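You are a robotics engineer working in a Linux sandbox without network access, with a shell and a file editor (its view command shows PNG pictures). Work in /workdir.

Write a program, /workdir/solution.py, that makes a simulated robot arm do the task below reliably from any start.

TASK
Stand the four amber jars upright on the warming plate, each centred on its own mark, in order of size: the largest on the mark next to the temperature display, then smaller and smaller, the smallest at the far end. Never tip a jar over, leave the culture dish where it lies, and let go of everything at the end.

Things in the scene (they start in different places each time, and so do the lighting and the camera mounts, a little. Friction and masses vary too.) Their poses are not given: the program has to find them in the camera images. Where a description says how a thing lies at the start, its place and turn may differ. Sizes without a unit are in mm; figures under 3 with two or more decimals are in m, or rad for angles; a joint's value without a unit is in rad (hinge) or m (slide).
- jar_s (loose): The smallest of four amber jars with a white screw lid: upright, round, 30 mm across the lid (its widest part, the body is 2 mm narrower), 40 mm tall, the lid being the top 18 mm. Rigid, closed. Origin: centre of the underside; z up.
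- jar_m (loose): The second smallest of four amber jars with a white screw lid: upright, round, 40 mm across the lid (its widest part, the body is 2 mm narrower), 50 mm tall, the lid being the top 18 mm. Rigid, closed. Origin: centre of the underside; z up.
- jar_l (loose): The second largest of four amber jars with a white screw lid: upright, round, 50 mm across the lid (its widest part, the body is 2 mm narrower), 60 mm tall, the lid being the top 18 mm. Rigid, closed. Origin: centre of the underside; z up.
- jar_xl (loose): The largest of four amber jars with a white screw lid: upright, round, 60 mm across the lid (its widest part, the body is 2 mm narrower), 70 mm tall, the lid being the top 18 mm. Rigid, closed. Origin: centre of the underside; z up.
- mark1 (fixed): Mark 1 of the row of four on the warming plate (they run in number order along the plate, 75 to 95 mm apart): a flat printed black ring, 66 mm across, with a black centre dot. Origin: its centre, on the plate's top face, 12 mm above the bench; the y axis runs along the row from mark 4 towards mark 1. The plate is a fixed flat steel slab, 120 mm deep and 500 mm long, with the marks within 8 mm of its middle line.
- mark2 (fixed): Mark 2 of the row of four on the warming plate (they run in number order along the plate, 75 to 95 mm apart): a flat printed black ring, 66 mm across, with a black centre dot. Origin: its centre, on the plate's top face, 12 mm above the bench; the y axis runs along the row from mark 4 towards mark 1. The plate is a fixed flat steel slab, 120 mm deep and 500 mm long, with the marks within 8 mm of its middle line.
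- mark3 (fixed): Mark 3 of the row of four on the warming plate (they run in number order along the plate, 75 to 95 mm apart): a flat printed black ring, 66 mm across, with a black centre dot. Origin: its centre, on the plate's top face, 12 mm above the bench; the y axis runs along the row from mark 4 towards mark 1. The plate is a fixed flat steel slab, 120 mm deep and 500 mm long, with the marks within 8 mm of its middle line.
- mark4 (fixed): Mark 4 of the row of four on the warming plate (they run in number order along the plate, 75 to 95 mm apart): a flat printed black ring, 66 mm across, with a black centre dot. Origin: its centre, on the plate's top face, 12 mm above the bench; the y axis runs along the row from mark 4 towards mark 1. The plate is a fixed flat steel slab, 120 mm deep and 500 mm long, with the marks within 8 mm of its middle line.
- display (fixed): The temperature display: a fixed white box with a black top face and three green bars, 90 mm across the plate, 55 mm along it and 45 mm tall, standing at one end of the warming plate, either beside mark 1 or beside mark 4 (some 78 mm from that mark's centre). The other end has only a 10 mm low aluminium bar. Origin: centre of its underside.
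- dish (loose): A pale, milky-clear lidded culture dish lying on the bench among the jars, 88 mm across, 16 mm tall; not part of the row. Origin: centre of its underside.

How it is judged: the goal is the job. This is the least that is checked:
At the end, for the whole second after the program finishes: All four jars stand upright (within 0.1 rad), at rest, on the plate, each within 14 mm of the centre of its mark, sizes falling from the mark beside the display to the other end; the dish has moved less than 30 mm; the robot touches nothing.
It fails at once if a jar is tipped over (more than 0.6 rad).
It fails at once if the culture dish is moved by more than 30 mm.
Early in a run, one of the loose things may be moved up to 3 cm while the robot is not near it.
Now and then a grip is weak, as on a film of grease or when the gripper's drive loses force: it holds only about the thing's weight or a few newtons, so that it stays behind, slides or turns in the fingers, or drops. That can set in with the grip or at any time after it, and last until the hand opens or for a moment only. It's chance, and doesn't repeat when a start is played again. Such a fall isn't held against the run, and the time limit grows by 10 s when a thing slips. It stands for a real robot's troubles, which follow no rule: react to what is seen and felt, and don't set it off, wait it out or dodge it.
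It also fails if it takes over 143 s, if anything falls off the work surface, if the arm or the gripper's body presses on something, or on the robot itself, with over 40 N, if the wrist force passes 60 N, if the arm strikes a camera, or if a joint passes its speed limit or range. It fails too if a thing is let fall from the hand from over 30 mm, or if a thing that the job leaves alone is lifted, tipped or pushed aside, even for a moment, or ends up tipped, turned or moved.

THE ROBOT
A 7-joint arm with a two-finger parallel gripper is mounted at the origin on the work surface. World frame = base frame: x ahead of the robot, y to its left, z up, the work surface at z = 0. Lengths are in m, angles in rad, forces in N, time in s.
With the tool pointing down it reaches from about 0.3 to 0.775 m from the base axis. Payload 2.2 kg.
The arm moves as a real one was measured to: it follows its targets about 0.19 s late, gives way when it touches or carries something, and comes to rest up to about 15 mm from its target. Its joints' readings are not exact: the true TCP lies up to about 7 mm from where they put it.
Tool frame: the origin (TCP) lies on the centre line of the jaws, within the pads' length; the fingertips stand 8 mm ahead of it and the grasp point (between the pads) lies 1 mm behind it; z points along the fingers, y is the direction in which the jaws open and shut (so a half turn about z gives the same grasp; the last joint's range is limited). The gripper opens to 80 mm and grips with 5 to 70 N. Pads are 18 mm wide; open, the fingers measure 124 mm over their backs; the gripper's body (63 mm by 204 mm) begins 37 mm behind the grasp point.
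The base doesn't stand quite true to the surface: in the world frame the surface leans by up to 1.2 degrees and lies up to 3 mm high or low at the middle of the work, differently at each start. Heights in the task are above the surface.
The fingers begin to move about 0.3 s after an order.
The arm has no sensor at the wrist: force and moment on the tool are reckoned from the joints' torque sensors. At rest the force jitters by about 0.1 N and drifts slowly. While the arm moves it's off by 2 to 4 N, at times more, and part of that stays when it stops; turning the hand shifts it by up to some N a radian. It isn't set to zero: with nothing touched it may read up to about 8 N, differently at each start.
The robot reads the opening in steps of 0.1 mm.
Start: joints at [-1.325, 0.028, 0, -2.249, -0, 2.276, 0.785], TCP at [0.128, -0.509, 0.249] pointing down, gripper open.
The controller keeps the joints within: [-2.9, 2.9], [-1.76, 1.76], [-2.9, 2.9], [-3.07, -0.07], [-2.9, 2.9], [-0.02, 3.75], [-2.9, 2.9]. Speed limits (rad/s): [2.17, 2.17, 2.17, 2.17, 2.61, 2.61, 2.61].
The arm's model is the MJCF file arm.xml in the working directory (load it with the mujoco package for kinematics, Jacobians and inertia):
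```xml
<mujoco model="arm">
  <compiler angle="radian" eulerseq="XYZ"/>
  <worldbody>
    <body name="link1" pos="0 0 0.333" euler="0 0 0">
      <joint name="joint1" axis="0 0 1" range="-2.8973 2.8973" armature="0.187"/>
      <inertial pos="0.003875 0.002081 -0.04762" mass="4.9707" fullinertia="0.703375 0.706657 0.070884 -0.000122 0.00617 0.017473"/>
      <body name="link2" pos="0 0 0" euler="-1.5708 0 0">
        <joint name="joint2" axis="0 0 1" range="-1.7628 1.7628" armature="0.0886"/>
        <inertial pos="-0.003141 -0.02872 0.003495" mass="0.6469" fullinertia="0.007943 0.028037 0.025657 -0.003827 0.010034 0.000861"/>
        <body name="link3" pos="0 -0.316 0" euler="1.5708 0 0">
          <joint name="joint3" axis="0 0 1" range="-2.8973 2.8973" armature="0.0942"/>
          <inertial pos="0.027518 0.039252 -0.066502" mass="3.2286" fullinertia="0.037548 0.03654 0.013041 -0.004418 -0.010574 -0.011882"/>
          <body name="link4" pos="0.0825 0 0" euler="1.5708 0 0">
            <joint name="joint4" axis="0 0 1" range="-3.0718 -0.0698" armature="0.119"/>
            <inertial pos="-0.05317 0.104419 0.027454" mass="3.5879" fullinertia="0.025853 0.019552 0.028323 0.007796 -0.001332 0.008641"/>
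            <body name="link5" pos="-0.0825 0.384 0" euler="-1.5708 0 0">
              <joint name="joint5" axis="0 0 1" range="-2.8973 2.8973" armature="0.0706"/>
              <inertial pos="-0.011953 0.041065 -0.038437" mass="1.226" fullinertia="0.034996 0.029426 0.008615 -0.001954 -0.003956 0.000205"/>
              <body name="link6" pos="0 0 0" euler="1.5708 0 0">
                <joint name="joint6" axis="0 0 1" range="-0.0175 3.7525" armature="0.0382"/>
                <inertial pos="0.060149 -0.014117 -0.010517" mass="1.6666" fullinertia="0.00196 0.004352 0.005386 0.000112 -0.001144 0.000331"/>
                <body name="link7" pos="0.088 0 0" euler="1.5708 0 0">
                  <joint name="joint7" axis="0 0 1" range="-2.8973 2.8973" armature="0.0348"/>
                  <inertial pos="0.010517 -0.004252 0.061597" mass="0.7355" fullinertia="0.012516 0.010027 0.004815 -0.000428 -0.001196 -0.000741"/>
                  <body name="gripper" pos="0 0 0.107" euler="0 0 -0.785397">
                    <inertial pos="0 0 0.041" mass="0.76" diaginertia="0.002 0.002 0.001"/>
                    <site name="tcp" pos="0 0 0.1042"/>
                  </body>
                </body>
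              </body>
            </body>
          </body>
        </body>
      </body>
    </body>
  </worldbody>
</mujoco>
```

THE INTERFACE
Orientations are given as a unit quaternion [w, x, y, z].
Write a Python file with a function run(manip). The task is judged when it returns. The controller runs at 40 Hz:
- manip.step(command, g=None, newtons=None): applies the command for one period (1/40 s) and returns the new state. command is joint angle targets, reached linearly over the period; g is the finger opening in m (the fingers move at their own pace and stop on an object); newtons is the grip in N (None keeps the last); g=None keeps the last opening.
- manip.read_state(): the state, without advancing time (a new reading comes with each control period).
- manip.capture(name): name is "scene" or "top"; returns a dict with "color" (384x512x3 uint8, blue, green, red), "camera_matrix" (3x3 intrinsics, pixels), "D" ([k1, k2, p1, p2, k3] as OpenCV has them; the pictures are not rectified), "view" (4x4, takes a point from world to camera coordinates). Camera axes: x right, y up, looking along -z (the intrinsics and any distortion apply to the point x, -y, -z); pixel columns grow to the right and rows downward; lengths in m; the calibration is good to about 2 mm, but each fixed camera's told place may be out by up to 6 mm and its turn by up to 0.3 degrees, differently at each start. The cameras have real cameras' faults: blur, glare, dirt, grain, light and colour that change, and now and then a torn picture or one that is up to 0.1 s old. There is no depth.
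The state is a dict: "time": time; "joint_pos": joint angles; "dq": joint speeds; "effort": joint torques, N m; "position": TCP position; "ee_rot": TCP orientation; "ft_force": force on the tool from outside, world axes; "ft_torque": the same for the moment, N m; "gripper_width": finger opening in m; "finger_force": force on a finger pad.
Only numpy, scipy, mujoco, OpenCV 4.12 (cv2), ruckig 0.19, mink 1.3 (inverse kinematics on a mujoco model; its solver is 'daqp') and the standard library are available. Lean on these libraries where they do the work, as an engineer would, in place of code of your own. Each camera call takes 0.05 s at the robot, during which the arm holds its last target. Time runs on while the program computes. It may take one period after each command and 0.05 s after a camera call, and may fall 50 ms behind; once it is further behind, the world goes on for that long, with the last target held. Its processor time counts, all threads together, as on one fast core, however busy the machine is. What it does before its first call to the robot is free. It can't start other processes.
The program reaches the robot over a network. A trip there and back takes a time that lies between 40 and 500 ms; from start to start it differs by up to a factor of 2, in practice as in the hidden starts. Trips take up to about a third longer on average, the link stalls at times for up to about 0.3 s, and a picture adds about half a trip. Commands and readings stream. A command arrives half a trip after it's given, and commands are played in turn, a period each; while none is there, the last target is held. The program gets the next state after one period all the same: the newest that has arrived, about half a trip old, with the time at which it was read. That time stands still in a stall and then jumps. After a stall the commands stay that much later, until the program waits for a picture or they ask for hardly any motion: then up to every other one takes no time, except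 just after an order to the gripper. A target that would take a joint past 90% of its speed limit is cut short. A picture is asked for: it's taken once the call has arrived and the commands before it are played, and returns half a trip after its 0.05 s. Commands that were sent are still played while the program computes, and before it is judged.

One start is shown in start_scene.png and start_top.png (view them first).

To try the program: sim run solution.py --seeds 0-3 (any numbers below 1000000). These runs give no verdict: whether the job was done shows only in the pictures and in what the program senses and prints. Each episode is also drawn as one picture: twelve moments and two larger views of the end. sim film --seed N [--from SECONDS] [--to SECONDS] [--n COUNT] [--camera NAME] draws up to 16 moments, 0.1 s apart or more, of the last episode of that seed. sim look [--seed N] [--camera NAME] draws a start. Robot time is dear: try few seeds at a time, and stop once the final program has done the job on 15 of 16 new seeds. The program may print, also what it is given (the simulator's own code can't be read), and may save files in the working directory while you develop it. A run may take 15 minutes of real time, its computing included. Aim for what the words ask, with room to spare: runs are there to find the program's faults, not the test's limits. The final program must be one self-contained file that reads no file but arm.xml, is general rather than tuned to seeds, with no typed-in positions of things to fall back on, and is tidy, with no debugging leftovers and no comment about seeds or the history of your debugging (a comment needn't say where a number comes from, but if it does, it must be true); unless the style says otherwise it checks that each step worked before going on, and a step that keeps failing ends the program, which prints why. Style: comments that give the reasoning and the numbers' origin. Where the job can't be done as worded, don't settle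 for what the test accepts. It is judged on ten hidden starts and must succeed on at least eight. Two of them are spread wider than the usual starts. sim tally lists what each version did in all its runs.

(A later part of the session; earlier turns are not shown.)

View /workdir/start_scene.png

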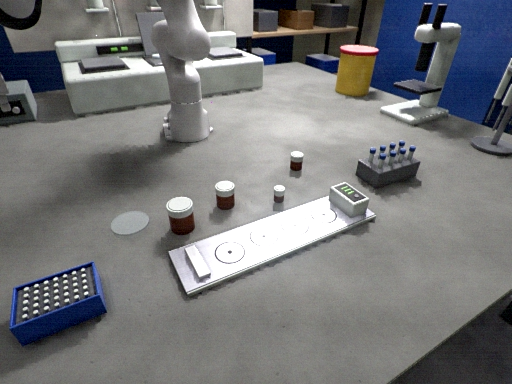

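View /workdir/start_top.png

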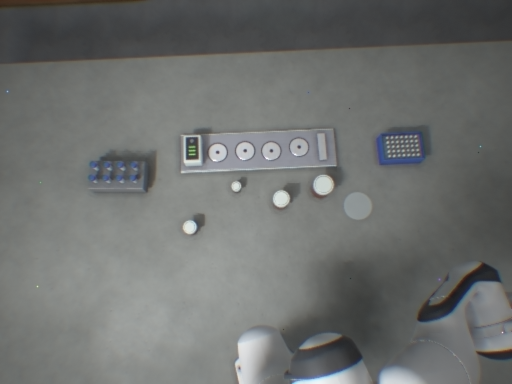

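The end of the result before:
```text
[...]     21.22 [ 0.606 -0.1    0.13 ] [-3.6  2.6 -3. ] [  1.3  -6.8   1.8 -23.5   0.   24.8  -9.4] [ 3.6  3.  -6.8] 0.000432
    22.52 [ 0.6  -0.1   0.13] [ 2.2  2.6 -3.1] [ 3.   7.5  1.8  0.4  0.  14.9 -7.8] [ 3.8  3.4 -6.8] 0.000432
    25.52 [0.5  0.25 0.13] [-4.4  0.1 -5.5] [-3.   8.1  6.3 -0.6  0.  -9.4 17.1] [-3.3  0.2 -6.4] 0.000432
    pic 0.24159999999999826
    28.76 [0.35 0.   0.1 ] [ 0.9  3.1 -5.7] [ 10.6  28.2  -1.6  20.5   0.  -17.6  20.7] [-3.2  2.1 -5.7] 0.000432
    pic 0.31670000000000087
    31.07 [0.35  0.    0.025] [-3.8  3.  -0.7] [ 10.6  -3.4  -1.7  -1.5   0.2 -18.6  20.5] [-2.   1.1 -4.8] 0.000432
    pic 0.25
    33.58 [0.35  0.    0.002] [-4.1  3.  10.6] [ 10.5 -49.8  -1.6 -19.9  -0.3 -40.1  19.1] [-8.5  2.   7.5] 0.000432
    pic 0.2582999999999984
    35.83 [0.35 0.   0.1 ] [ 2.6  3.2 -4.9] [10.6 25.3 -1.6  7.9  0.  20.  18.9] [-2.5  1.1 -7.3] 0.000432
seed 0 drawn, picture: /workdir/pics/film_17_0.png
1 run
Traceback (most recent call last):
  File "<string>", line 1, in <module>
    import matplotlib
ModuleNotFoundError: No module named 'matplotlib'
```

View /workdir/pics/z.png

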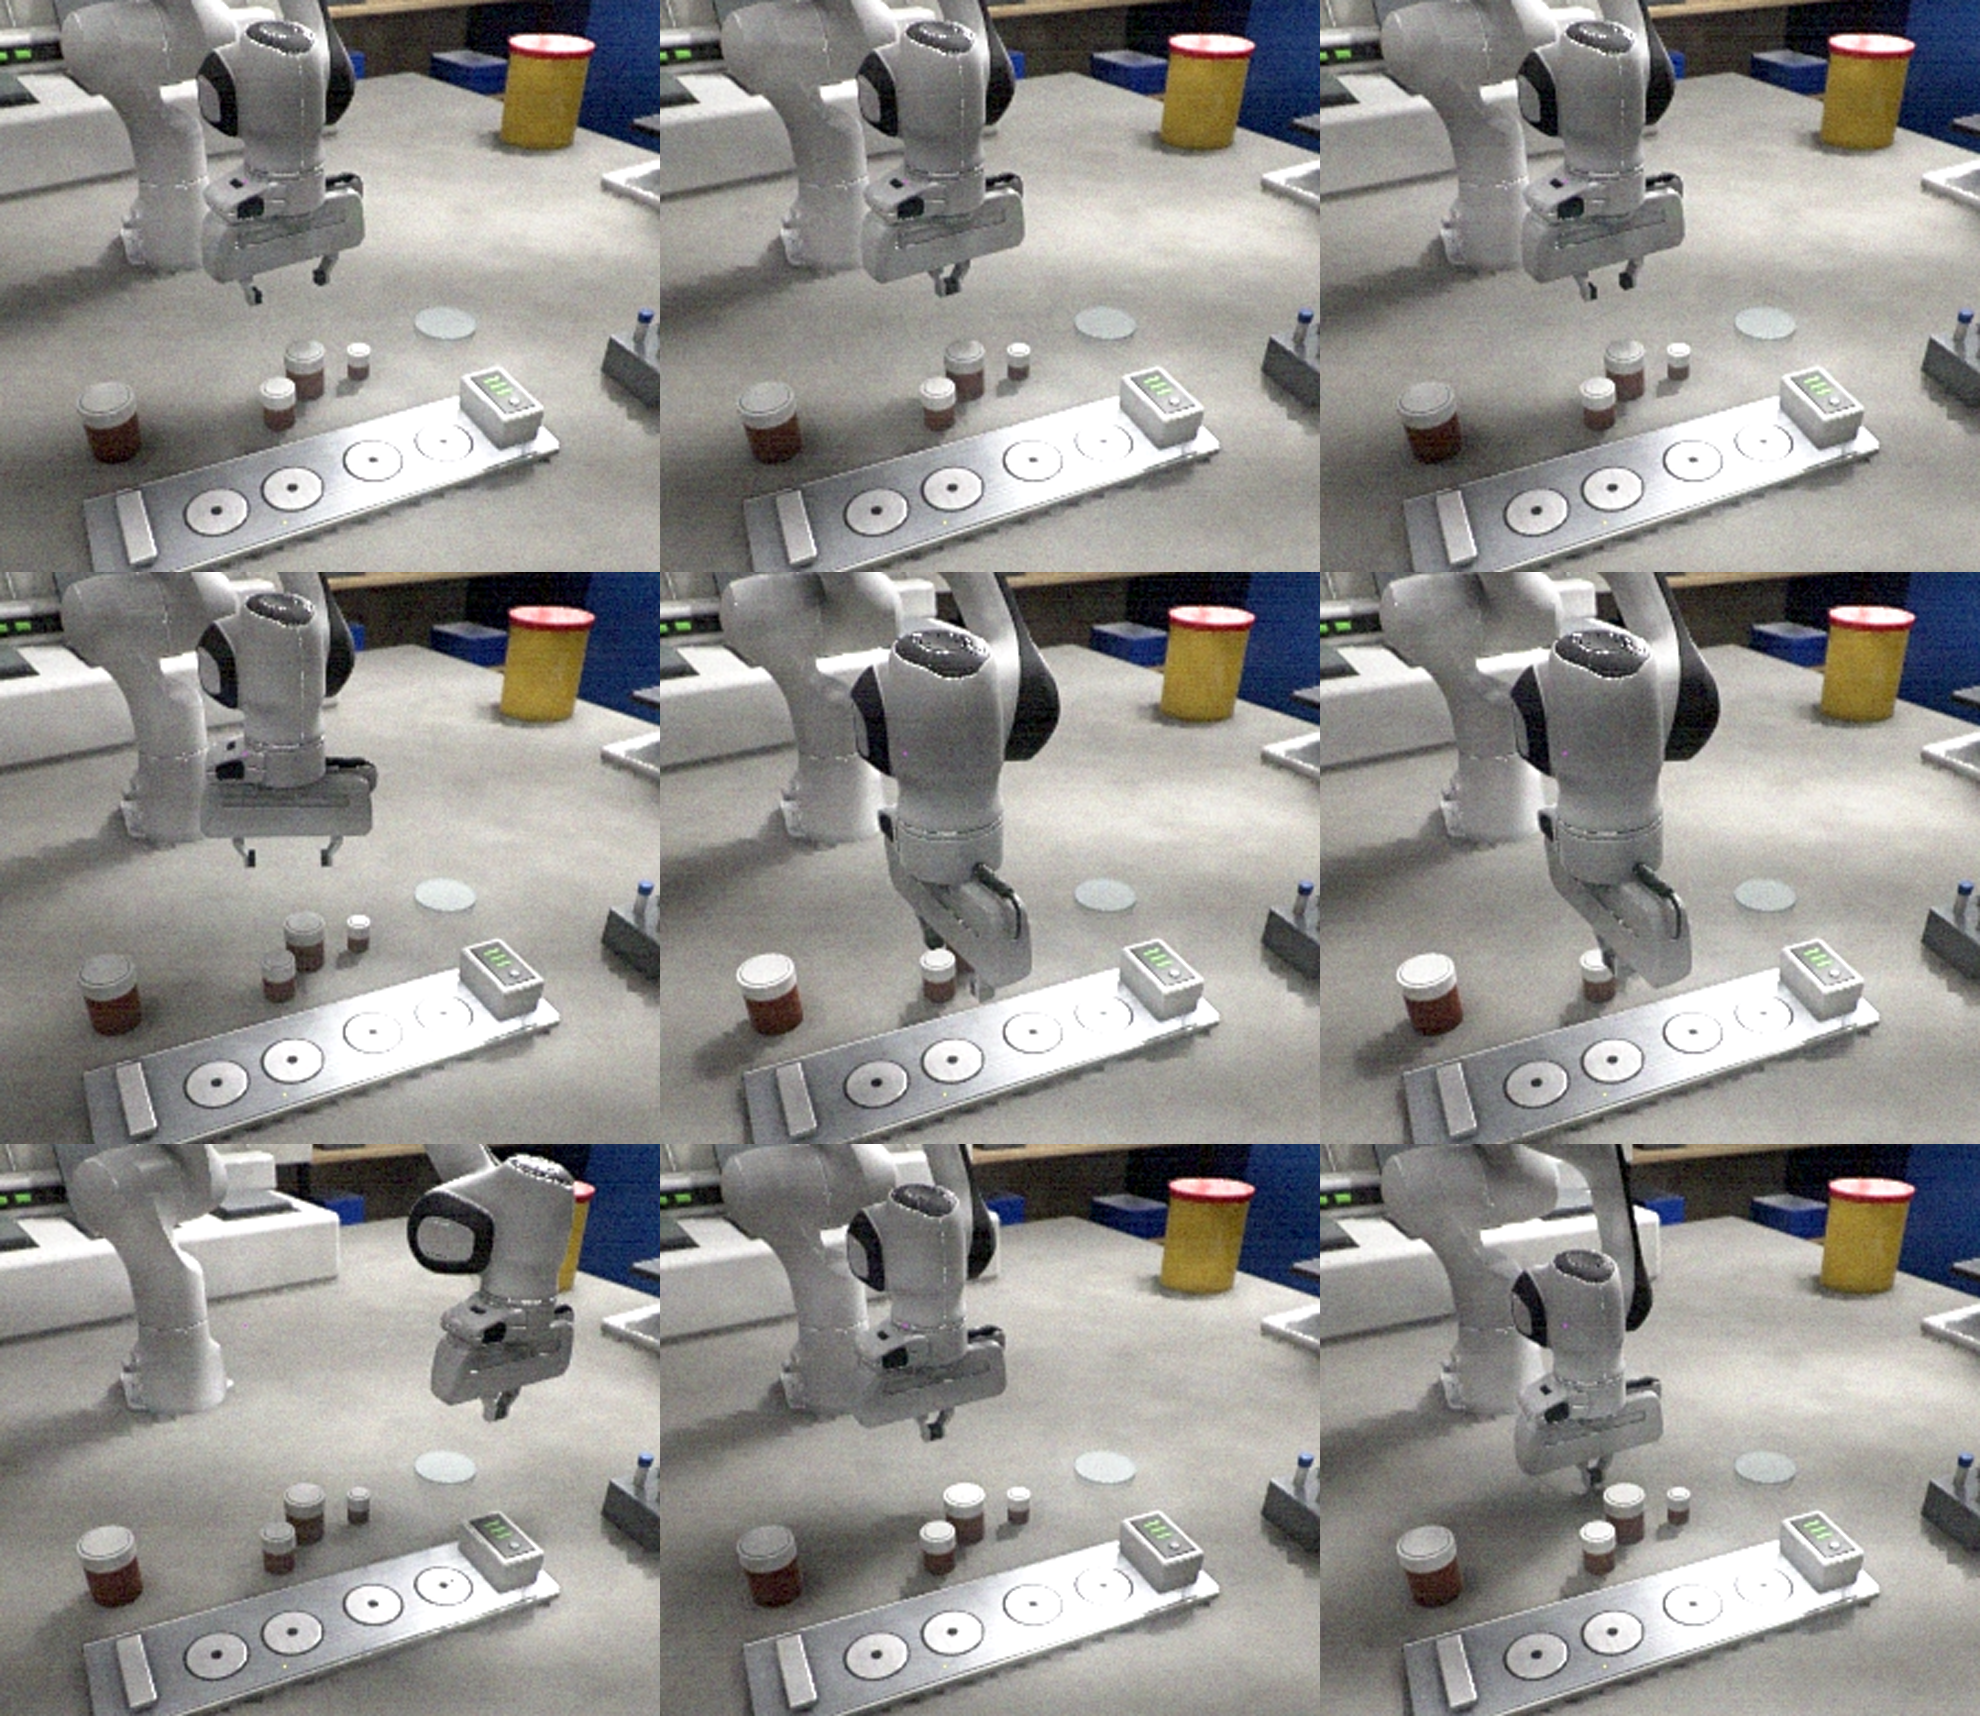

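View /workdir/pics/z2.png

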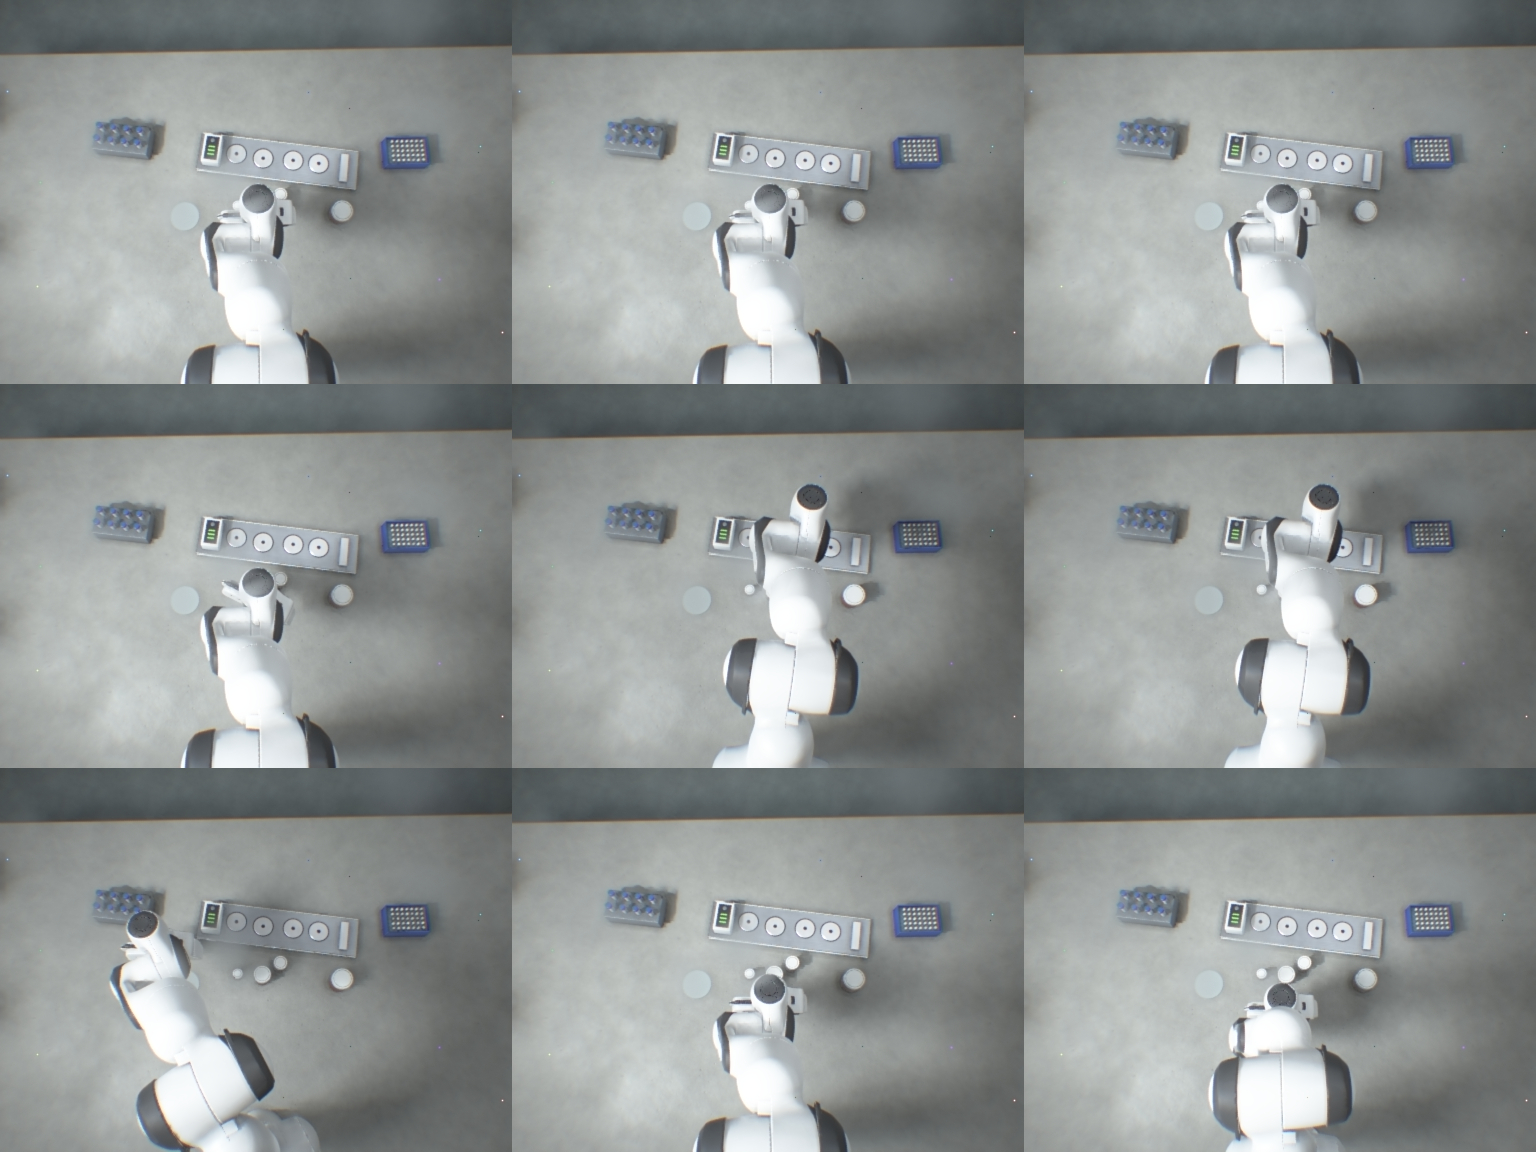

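```bash
cd /workdir; cat > id1.py <<'E'
import pickle,numpy as np,mujoco
np.set_printoptions(linewidth=200,suppress=True,precision=3)
log,pics=pickle.load(open('data/e1.pkl','rb'))
t=np.array([l[0]['time'] for l in log]);q=np.array([l[0]['joint_pos'] for l in log]);dq=np.array([l[0]['dq'] for l in log]);qc=np.array([l[1] for l in log]);p=np.array([l[0]['position'] for l in log]);pc=np.array([l[2] for l in log]);F=np.array([l[0]['ft_force'] for l in log])
print(np.diff(t)[:60])
n=len(t)
for i in list(range(120,220,5))+list(range(n-250,n,3)): print(i,round(t[i],3),pc[i],((p[i]-pc[i])*1e3).round(1),((q[i]-qc[i])*1e3).round(0),F[i].round(1))
w=np.array([l[0]['gripper_width'] for l in log]);print((w[220:290]*1e3).round(1))
E
python id1.py
```

```text
[0.017 0.    0.    0.083 0.025 0.033 0.017 0.025 0.025 0.033 0.025 0.017 0.025 0.025 0.025 0.033 0.017 0.025 0.025 0.025 0.033 0.017 0.025 0.025 0.025 0.025 0.025 0.033 0.017 0.025 0.025 0.025 0.033
 0.025 0.017 0.025 0.025 0.025 0.025 0.033 0.017 0.025 0.033 0.017 0.025 0.033 0.017 0.033 0.017 0.025 0.025 0.025 0.025 0.033 0.025 0.025 0.017 0.033 0.017 0.025]
120 3.5 [ 0.4 -0.2  0.2] [-4.7  4.7 -1.7] [ -5.  -8.  10. -11.   0. -12.  18.] [-3.8  0.8 -6.9]
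125 3.625 [ 0.4   -0.198  0.199] [-4.7  3.  -1. ] [ -8.  -7.  10.  -8.   0. -14.  15.] [-3.9  0.8 -7. ]
130 3.75 [ 0.4   -0.191  0.196] [-4.7 -4.4  2. ] [-24.  -5.  10.   5.   0. -25.  -0.] [-3.8  0.8 -7.1]
135 3.875 [ 0.4   -0.176  0.19 ] [ -4.4 -18.8   7.7] [-53.  -1.  10.  29.   0. -45. -32.] [-4.3 -0.1 -6.7]
140 4.0 [ 0.4   -0.153  0.181] [ -2.6 -36.4  14.9] [-89.   4.  10.  59.   0. -71. -79.] [-4.6  0.5 -4.9]
145 4.133 [ 0.4   -0.125  0.17 ] [ -0.9 -50.   19.7] [-120.    2.   10.   75.    0.  -89. -116.] [-2.1 -1.6 -5. ]
150 4.25 [ 0.4   -0.094  0.158] [  0.1 -59.3  23.1] [-145.   -8.   10.   78.    0. -102. -143.] [-0.8 -1.2 -4.6]
155 4.375 [ 0.4   -0.063  0.145] [  0.6 -60.1  23.6] [-152.  -23.   10.   65.    0. -105. -152.] [-3.7 -0.4 -5.9]
160 4.5 [ 0.4   -0.037  0.135] [  0.4 -54.3  22. ] [-142.  -37.   10.   45.    0.  -98. -143.] [-2.7 -1.  -4.6]
165 4.625 [ 0.4   -0.017  0.127] [ -0.4 -43.3  18.3] [-117.  -42.   10.   25.    0.  -83. -120.] [-4.2  0.1 -5.4]
170 4.75 [ 0.4   -0.005  0.122] [ -1.3 -29.   13. ] [-83. -36.  10.  12.   0. -64. -86.] [-2.9 -0.2 -6.6]
175 4.875 [ 0.4   -0.001  0.12 ] [ -1.9 -14.4   7. ] [-46. -22.  10.   6.   0. -45. -50.] [-3.6  0.6 -6.7]
180 5.0 [0.4  0.   0.12] [-2.1 -3.5  2.1] [-19.  -8.  10.   5.   0. -30. -22.] [-4.4  0.7 -7.1]
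185 5.125 [0.4  0.   0.12] [-2.3  0.5 -0.4] [ -9.   0.  10.   5.   0. -23. -11.] [-3.7 -0.  -5.8]
190 5.25 [0.4  0.   0.12] [-2.3  0.7 -0.9] [ -9.   1.  10.   5.   0. -22. -10.] [-4.2 -1.1 -4.9]
195 5.383 [0.4  0.   0.12] [-2.3  0.7 -0.9] [ -9.   1.  10.   5.   0. -22. -10.] [-3.9 -0.6 -5. ]
200 5.5 [0.4  0.   0.12] [-2.3  0.7 -0.9] [ -9.   1.  10.   5.   0. -22. -10.] [-4.1 -0.8 -5.2]
205 5.625 [0.4  0.   0.12] [-2.3  0.7 -0.9] [ -9.   1.  10.   5.   0. -22. -10.] [-4.1 -0.7 -5.1]
210 5.758 [0.4  0.   0.12] [-2.3  0.7 -0.9] [ -9.   1.  10.   5.   0. -22. -10.] [-4.1 -0.8 -5.1]
215 5.875 [0.4  0.   0.12] [-2.3  0.7 -0.9] [ -9.   1.  10.   5.   0. -22. -10.] [-4.1 -0.8 -5.1]
1060 29.1 [0.35 0.   0.1 ] [ 0.9  3.1 -5.7] [ 11.  28.  -2.  20.   0. -18.  21.] [-3.3  2.  -5.7]
1063 29.175 [0.35  0.    0.099] [ 0.9  3.1 -5.1] [ 11.  26.  -2.  20.   0. -20.  21.] [-3.2  2.  -5.7]
1066 29.25 [0.35  0.    0.097] [ 0.9  3.1 -2.7] [ 11.  16.  -2.  20.   0. -29.  21.] [-3.4  2.1 -5.8]
1069 29.325 [0.35  0.    0.092] [1.  3.1 2.1] [ 11.  -3.  -2.  18.   0. -46.  21.] [-3.2  1.9 -5.6]
1072 29.4 [0.35  0.    0.085] [1.  3.1 9.1] [ 11. -32.  -2.  14.   0. -70.  21.] [-3.1  1.9 -5.9]
1075 29.475 [0.35  0.    0.076] [ 0.8  3.1 17.8] [ 11. -69.  -2.   7.   0. -96.  21.] [-2.6  1.7 -5.8]
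1078 29.55 [0.35  0.    0.066] [ 0.4  3.1 26.5] [  11. -107.   -2.   -3.    0. -119.   21.] [-4.3  2.4 -4.9]
1081 29.625 [0.35  0.    0.056] [-0.3  3.1 33.3] [  11. -138.   -2.  -14.    0. -134.   21.] [-2.9  1.5 -5.9]
1084 29.7 [0.35  0.    0.046] [-1.   3.1 37. ] [  11. -156.   -2.  -24.    0. -138.   21.] [-1.4  0.9 -6. ]
1087 29.775 [0.35  0.    0.037] [-1.9  3.1 37. ] [  11. -159.   -2.  -32.    0. -131.   21.] [-3.6  2.6 -5. ]
1090 29.85 [0.35  0.    0.031] [-3.7  3.1 33.4] [  11. -147.   -2.  -38.    0. -113.   21.] [-2.4  1.8 -4.6]
1093 29.925 [0.35  0.    0.027] [-5.6  3.  27.1] [  11. -123.   -2.  -39.    0.  -90.   21.] [-4.   1.2 -4.9]
1096 30.0 [0.35  0.    0.025] [-6.7  3.  19.4] [ 11. -92.  -2. -34.   0. -66.  21.] [-2.8  1.6 -5.1]
1099 30.075 [0.35  0.    0.025] [-6.9  3.  11.8] [ 11. -60.  -2. -26.   0. -45.  21.] [-2.5 -0.2 -4.8]
1102 30.15 [0.35  0.    0.025] [-6.6  3.   5.8] [ 11. -34.  -2. -18.   0. -30.  21.] [-2.3  1.7 -4.3]
1105 30.15 [0.35  0.    0.025] [-6.6  3.   5.8] [ 11. -34.  -2. -18.   0. -30.  21.] [-2.3  1.7 -4.3]
1108 30.15 [0.35  0.    0.025] [-6.6  3.   5.8] [ 11. -34.  -2. -18.   0. -30.  21.] [-2.3  1.7 -4.3]
1111 30.375 [0.35  0.    0.025] [-4.7  3.  -0.9] [ 11.  -4.  -2.  -3.   0. -19.  21.] [-2.   1.7 -5.2]
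1114 30.458 [0.35  0.    0.025] [-4.1  3.  -0.8] [ 11.  -3.  -2.  -2.   0. -19.  21.] [-1.9  1.3 -5. ]
1117 30.525 [0.35  0.    0.025] [-3.9  3.  -0.7] [ 11.  -3.  -2.  -2.   0. -19.  21.] [-1.9  1.1 -4.8]
1120 30.6 [0.35  0.    0.025] [-3.8  3.  -0.7] [ 11.  -3.  -2.  -1.   0. -19.  21.] [-1.9  1.1 -4.8]
1123 30.675 [0.35  0.    0.025] [-3.8  3.  -0.7] [ 11.  -3.  -2.  -1.   0. -19.  21.] [-1.9  1.2 -4.9]
1126 30.758 [0.35  0.    0.025] [-3.8  3.  -0.7] [ 11.  -3.  -2.  -1.   0. -19.  21.] [-2.   1.2 -4.8]
1129 30.825 [0.35  0.    0.025] [-3.8  3.  -0.7] [ 11.  -3.  -2.  -1.   0. -19.  21.] [-1.9  1.2 -4.8]
1132 30.9 [0.35  0.    0.025] [-3.8  3.  -0.7] [ 11.  -3.  -2.  -1.   0. -19.  21.] [-1.9  1.2 -4.8]
1135 30.975 [0.35  0.    0.025] [-3.8  3.  -0.7] [ 11.  -3.  -2.  -1.   0. -19.  21.] [-2.1  1.1 -4.8]
1138 31.05 [0.35  0.    0.025] [-3.8  3.  -0.7] [ 11.  -3.  -2.  -1.   0. -19.  21.] [-2.   1.2 -4.9]
1141 31.375 [0.35  0.    0.024] [-3.8  3.   0.3] [ 11.  -8.  -2.  -3.   0. -22.  21.] [-1.9  1.1 -4.9]
1144 31.45 [0.35  0.    0.022] [-3.8  3.   1.8] [ 11. -14.  -2.  -4.   0. -26.  20.] [-1.8  1.1 -4.8]
1147 31.533 [0.35  0.    0.021] [-3.8  3.   3.3] [ 11. -20.  -2.  -6.   0. -31.  20.] [-1.9  1.2 -4.8]
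1150 31.6 [0.35  0.    0.019] [-3.7  3.   4.8] [ 11. -26.  -2.  -8.   0. -35.  20.] [-2.   1.  -4.8]
1153 31.675 [0.35  0.    0.018] [-3.7  3.   5.9] [ 11. -31.  -2.  -9.   0. -37.  20.] [-1.7  1.  -4.8]
1156 31.75 [0.35  0.    0.016] [-3.9  3.   6.6] [ 11. -34.  -2. -11.   0. -38.  20.] [-2.1  1.1 -4.3]
1159 31.817 [0.35  0.    0.015] [-4.1  3.   7. ] [ 11. -36.  -2. -12.   1. -38.  20.] [-2.   1.  -3.9]
1162 31.817 [0.35  0.    0.013] [-4.1  3.   8.5] [ 11. -42.  -2. -14.   1. -43.  20.] [-2.   1.  -3.9]
1165 31.817 [0.35  0.    0.012] [-4.1  3.  10. ] [ 11. -49.  -2. -16.   1. -47.  20.] [-2.   1.  -3.9]
1168 32.058 [0.35 0.   0.01] [-4.5  3.   7. ] [ 11. -36.  -2. -13.   2. -38.  19.] [-1.6  1.5 -4.1]
1171 32.133 [0.35  0.    0.009] [-4.4  3.   7.6] [ 10. -39.  -2. -14.  -1. -41.  21.] [-1.4  1.  -4.1]
1174 32.2 [0.35  0.    0.007] [-4.3  3.   8.5] [ 10. -43.  -2. -14.  -1. -44.  21.] [-1.9  1.  -4.1]
1177 32.275 [0.35  0.    0.006] [-4.1  3.   9.3] [ 10. -46.  -2. -15.  -1. -46.  21.] [-1.9  1.1 -3.8]
1180 32.35 [0.35  0.    0.004] [-4.1  3.   9.9] [ 11. -48.  -2. -16.  -0. -47.  21.] [-2.8  1.9 -3.8]
1183 32.425 [0.35  0.    0.003] [-4.1  3.  10.2] [ 11. -49.  -2. -17.  -0. -47.  21.] [-2.   1.9 -4.6]
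1186 32.5 [0.35  0.    0.002] [-4.1  3.  10.6] [ 11. -51.  -2. -18.  -0. -46.  20.] [-5.2  1.8 -0.5]
1189 32.575 [0.35  0.    0.002] [-4.1  3.  10.6] [ 11. -51.  -2. -18.  -0. -46.  20.] [-6.5  1.4  2.9]
1192 32.65 [0.35  0.    0.002] [-4.1  3.  10.6] [ 11. -50.  -2. -18.  -0. -46.  20.] [-7.   1.2  4.5]
1195 32.733 [0.35  0.    0.002] [-4.1  3.  10.6] [ 11. -50.  -2. -18.  -0. -45.  19.] [-7.7  1.5  6.4]
1198 32.8 [0.35  0.    0.002] [-4.1  3.  10.6] [ 11. -50.  -2. -19.  -0. -43.  19.] [-8.2  1.5  7.5]
1201 32.875 [0.35  0.    0.002] [-4.1  3.  10.6] [ 11. -50.  -2. -20.  -0. -41.  19.] [-8.5  1.7  7.4]
1204 32.95 [0.35  0.    0.002] [-4.1  3.  10.6] [ 11. -50.  -2. -20.  -0. -40.  19.] [-8.5  1.8  7.4]
1207 33.025 [0.35  0.    0.002] [-4.1  3.  10.6] [ 11. -50.  -2. -20.  -0. -40.  19.] [-8.5  1.9  7.5]
1210 33.1 [0.35  0.    0.002] [-4.1  3.  10.6] [ 11. -50.  -2. -20.  -0. -40.  19.] [-8.6  1.9  7.7]
1213 33.183 [0.35  0.    0.002] [-4.1  3.  10.6] [ 11. -50.  -2. -20.  -0. -40.  19.] [-8.6  2.   7.7]
1216 33.258 [0.35  0.    0.002] [-4.1  3.  10.6] [ 11. -50.  -2. -20.  -0. -40.  19.] [-8.6  1.9  7.6]
1219 33.325 [0.35  0.    0.002] [-4.1  3.  10.6] [ 11. -50.  -2. -20.  -0. -40.  19.] [-8.5  1.9  7.6]
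1222 33.4 [0.35  0.    0.002] [-4.1  3.  10.6] [ 11. -50.  -2. -20.  -0. -40.  19.] [-8.5  2.   7.6]
1225 33.475 [0.35  0.    0.002] [-4.1  3.  10.6] [ 11. -50.  -2. -20.  -0. -40.  19.] [-8.5  1.9  7.6]
1228 33.55 [0.35  0.    0.002] [-4.1  3.  10.6] [ 11. -50.  -2. -20.  -0. -40.  19.] [-8.5  1.9  7.5]
1231 33.875 [0.35  0.    0.002] [-4.1  3.  10.5] [ 11. -49.  -2. -20.  -0. -40.  19.] [-8.6  1.9  7.5]
1234 33.95 [0.35  0.    0.004] [-4.1  3.   9. ] [ 11. -43.  -2. -18.  -0. -36.  19.] [-8.6  1.9  7.6]
1237 34.025 [0.35  0.    0.008] [-4.1  3.   4.9] [ 10. -26.  -2. -13.  -1. -24.  20.] [-8.7  1.9  7.5]
1240 34.1 [0.35  0.    0.015] [-4.1  3.  -2.3] [11.  4. -2. -4.  1. -2. 19.] [-8.6  1.9  7.5]
1243 34.175 [0.35  0.    0.025] [ -4.1   3.  -12.5] [11. 47. -2.  8.  0. 29. 19.] [-8.5  1.9  7.6]
1246 34.25 [0.35  0.    0.037] [ -4.    3.  -24.7] [11. 99. -2. 20.  0. 69. 19.] [-7.3  1.6  0. ]
1249 34.325 [0.35  0.    0.051] [ -3.3   3.  -37.7] [ 11. 155.  -2.  32.   0. 115.  19.] [-3.8  1.2 -6.1]
1252 34.4 [0.35  0.    0.065] [ -1.8   3.  -48.4] [ 11. 202.  -2.  42.   0. 154.  19.] [-2.9  0.4 -7.9]
1255 34.475 [0.35  0.    0.077] [  0.2   3.  -54.8] [ 11. 230.  -2.  49.   0. 173.  19.] [-4.1  0.6 -6.8]
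1258 34.558 [0.35  0.    0.087] [  3.4   3.1 -54.1] [ 11. 230.  -2.  54.   0. 166.  19.] [-4.   1.4 -5.7]
1261 34.625 [0.35  0.    0.094] [  6.1   3.1 -50.1] [ 11. 216.  -2.  54.   0. 151.  19.] [-2.2  1.9 -6.6]
1264 34.7 [0.35  0.    0.098] [  8.4   3.1 -40.4] [ 11. 180.  -2.  51.   0. 120.  19.] [-3.8  1.8 -5.5]
1267 34.783 [0.35 0.   0.1 ] [  9.4   3.2 -27.3] [ 11. 129.  -2.  44.   0.  80.  19.] [-1.7 -0.  -6.4]
1270 34.85 [0.35 0.   0.1 ] [  9.2   3.2 -17.8] [11. 91. -2. 36.  0. 52. 19.] [-2.6  0.5 -6.4]
1273 34.925 [0.35 0.   0.1 ] [  8.2   3.2 -10.1] [11. 58. -2. 28.  0. 32. 19.] [-1.5  0.1 -7. ]
1276 35.0 [0.35 0.   0.1 ] [ 6.7  3.2 -5.8] [11. 38. -2. 20.  0. 22. 19.] [-2.   2.2 -7.5]
1279 35.075 [0.35 0.   0.1 ] [ 5.2  3.2 -4.2] [11. 28. -2. 14.  0. 20. 19.] [-1.9  1.7 -7.7]
1282 35.15 [0.35 0.   0.1 ] [ 3.9  3.2 -4.3] [11. 25. -2. 10.  0. 20. 19.] [-1.7  1.6 -8.4]
1285 35.225 [0.35 0.   0.1 ] [ 3.   3.2 -4.7] [11. 25. -2.  9.  0. 20. 19.] [-2.2  1.5 -7.8]
1288 35.3 [0.35 0.   0.1 ] [ 2.7  3.2 -4.9] [11. 25. -2.  8.  0. 20. 19.] [-2.5  1.3 -7.5]
1291 35.375 [0.35 0.   0.1 ] [ 2.6  3.2 -4.9] [11. 25. -2.  8.  0. 20. 19.] [-2.2  1.3 -7.4]
1294 35.45 [0.35 0.   0.1 ] [ 2.6  3.2 -4.9] [11. 25. -2.  8.  0. 20. 19.] [-2.3  1.3 -7.4]
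1297 35.533 [0.35 0.   0.1 ] [ 2.6  3.2 -4.9] [11. 25. -2.  8.  0. 20. 19.] [-2.4  1.  -7.4]
1300 35.608 [0.35 0.   0.1 ] [ 2.6  3.2 -4.9] [11. 25. -2.  8.  0. 20. 19.] [-2.3  1.  -7.4]
1303 35.675 [0.35 0.   0.1 ] [ 2.6  3.2 -4.9] [11. 25. -2.  8.  0. 20. 19.] [-2.2  1.  -7.4]
1306 35.75 [0.35 0.   0.1 ] [ 2.6  3.2 -4.9] [11. 25. -2.  8.  0. 20. 19.] [-2.4  1.1 -7.4]
1309 35.833 [0.35 0.   0.1 ] [ 2.6  3.2 -4.9] [11. 25. -2.  8.  0. 20. 19.] [-2.5  1.1 -7.3]
[80.5 80.5 80.5 80.5 80.5 80.5 80.5 80.5 80.5 80.5 80.5 80.5 80.5 80.5 79.8 78.3 76.5 74.3 71.3 69.7 67.2 64.8 62.4 59.  57.3 54.9 52.4 49.8 47.4 44.1 42.3 39.9 37.3 34.8 32.4 29.8 27.4 24.  22.3
 19.9 17.3 14.8 12.4  9.8  7.3  4.   2.9  1.7  1.   0.6  0.4  0.4  0.4  0.4  0.4  0.4  0.4  0.4  0.4  0.4  0.4  0.4  0.4  0.4  0.4  0.4  0.4  0.4  0.4  0.4]
```

```bash
cd /workdir; cat > id2.py <<'E'
import pickle,numpy as np,mujoco
from scipy.optimize import least_squares
np.set_printoptions(linewidth=200,suppress=True,precision=3)
log,pics=pickle.load(open('data/e1.pkl','rb'))
log=log[:1170]
t=np.array([l[0]['time'] for l in log]);q=np.array([l[0]['joint_pos'] for l in log]);dq=np.array([l[0]['dq'] for l in log]);qc=np.array([l[1] for l in log]);tau=np.array([l[0]['effort'] for l in log])
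m=mujoco.MjModel.from_xml_path('arm.xml');d=mujoco.MjData(m)
ok=np.r_[False,(np.diff(t)>0.01)&(np.diff(t)<0.04)];ok&=np.roll(ok,-1);ok[-1]=False
rows=[]
Js=[];In=[];Jf=[]
for i in range(len(t)):
    d.qpos[:]=q[i];d.qvel[:]=0;mujoco.mj_forward(m,d);g=d.qfrc_bias.copy();d.qvel[:]=dq[i];mujoco.mj_forward(m,d)
    J=np.zeros((6,7));mujoco.mj_jacSite(m,d,J[:3],J[3:],0);Js.append(J)
    J=np.zeros((6,7));mujoco.mj_jacBody(m,d,J[:3],J[3:],8);Jf.append(J)
    a=(dq[i+1]-dq[i-1])/(t[i+1]-t[i-1]) if ok[i] else np.zeros(7)
    r=np.zeros(7);mujoco.mj_mulM(m,d,r,a);In.append(r+d.qfrc_bias-g)
In=np.array(In)
for name,Js in(('tcp',np.array(Js)),('flange',np.array(Jf))):
  for lag in (2,3,4,5,6):
    e=np.roll(qc,lag,0)-q
    A=np.einsum('nki,nkj->nij',Js[:,:3],Js[:,:3]);B=np.einsum('nki,nkj->nij',Js[:,3:],Js[:,3:])
    mv=(abs(dq)>0.03)&ok[:,None]
    def res(x):
        K=np.diag([40,30,50,25,35,25,10.])*x[0]+x[1]*A+x[2]*B;D=np.diag([4,6,5,5,3,2,1.])*x[3]+x[4]*A+x[5]*B
        r=np.einsum('nij,nj->ni',K,e)-np.einsum('nij,nj->ni',D,dq)-In-x[6:13]*np.sign(dq)-x[13:20]
        return np.r_[r[mv],(x[0]-1)*100,x[13:20]*.1]
    s=least_squares(res,np.r_[1,400,15,1,37,2,np.ones(7)*.5,np.zeros(7)],loss='soft_l1',f_scale=.2)
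    print(name,lag,round(s.cost,1),s.x)
E
python id2.py
```

```text
tcp 2 58.7 [    0.432   114.604     3.945     0.627    21.162     0.947     0.453     0.21  -1067.475     0.096   317.764     0.367     0.186     0.1      -0.443     0.        0.268    -0.        0.091
    -0.052]
tcp 3 62.1 [    0.536   123.523     5.862     0.71     19.197     1.227     0.514     0.281 -1824.732     0.121 -5304.894     0.438     0.223     0.119    -0.52     -0.        0.279    -0.        0.106
    -0.071]
tcp 4 67.0 [   0.662  128.529    8.101    0.786   15.995    1.455    0.592    0.366 1911.334    0.152 -235.025    0.52     0.263    0.145   -0.602    0.       0.278   -0.       0.121   -0.092]
tcp 5 74.3 [    0.759   123.933     8.915     0.798    11.508     1.344     0.653     0.42   4820.562     0.187 -2846.094     0.555     0.278     0.163    -0.636    -0.        0.239    -0.        0.126
    -0.107]
tcp 6 83.4 [   0.682   93.444    5.647    0.626    5.865    0.669    0.548    0.343  210.278    0.163 -419.734    0.43     0.223    0.083   -0.5     -0.       0.141    0.       0.097   -0.099]
flange 2 56.1 [    0.358   147.968     2.722     0.542    27.44      0.655     0.434     0.26  -1048.955     0.125  -362.162     0.291     0.144     0.053    -0.449    -0.        0.268     0.        0.068
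    -0.042]
flange 3 60.4 [    0.458   161.112     4.201     0.634    25.444     0.881     0.485     0.333 -1313.276     0.135  -437.276     0.364     0.174     0.063    -0.529     0.        0.27     -0.        0.077
    -0.059]
flange 4 66.4 [   0.578  168.433    5.967    0.722   21.634    1.073    0.558    0.416 -643.617    0.149 -869.774    0.448    0.209    0.084   -0.609    0.       0.258   -0.       0.086   -0.08 ]
flange 5 74.8 [    0.675   155.345     6.33      0.747    14.891     0.956     0.637     0.45   1676.12      0.166 -1243.504     0.488     0.222     0.12     -0.618    -0.        0.201     0.        0.084
    -0.094]
flange 6 84.0 [    0.628   109.374     3.644     0.608     6.585     0.429     0.564     0.354  1148.4       0.144 -1456.348     0.392     0.179     0.077    -0.469    -0.        0.105    -0.        0.06
    -0.088]
```

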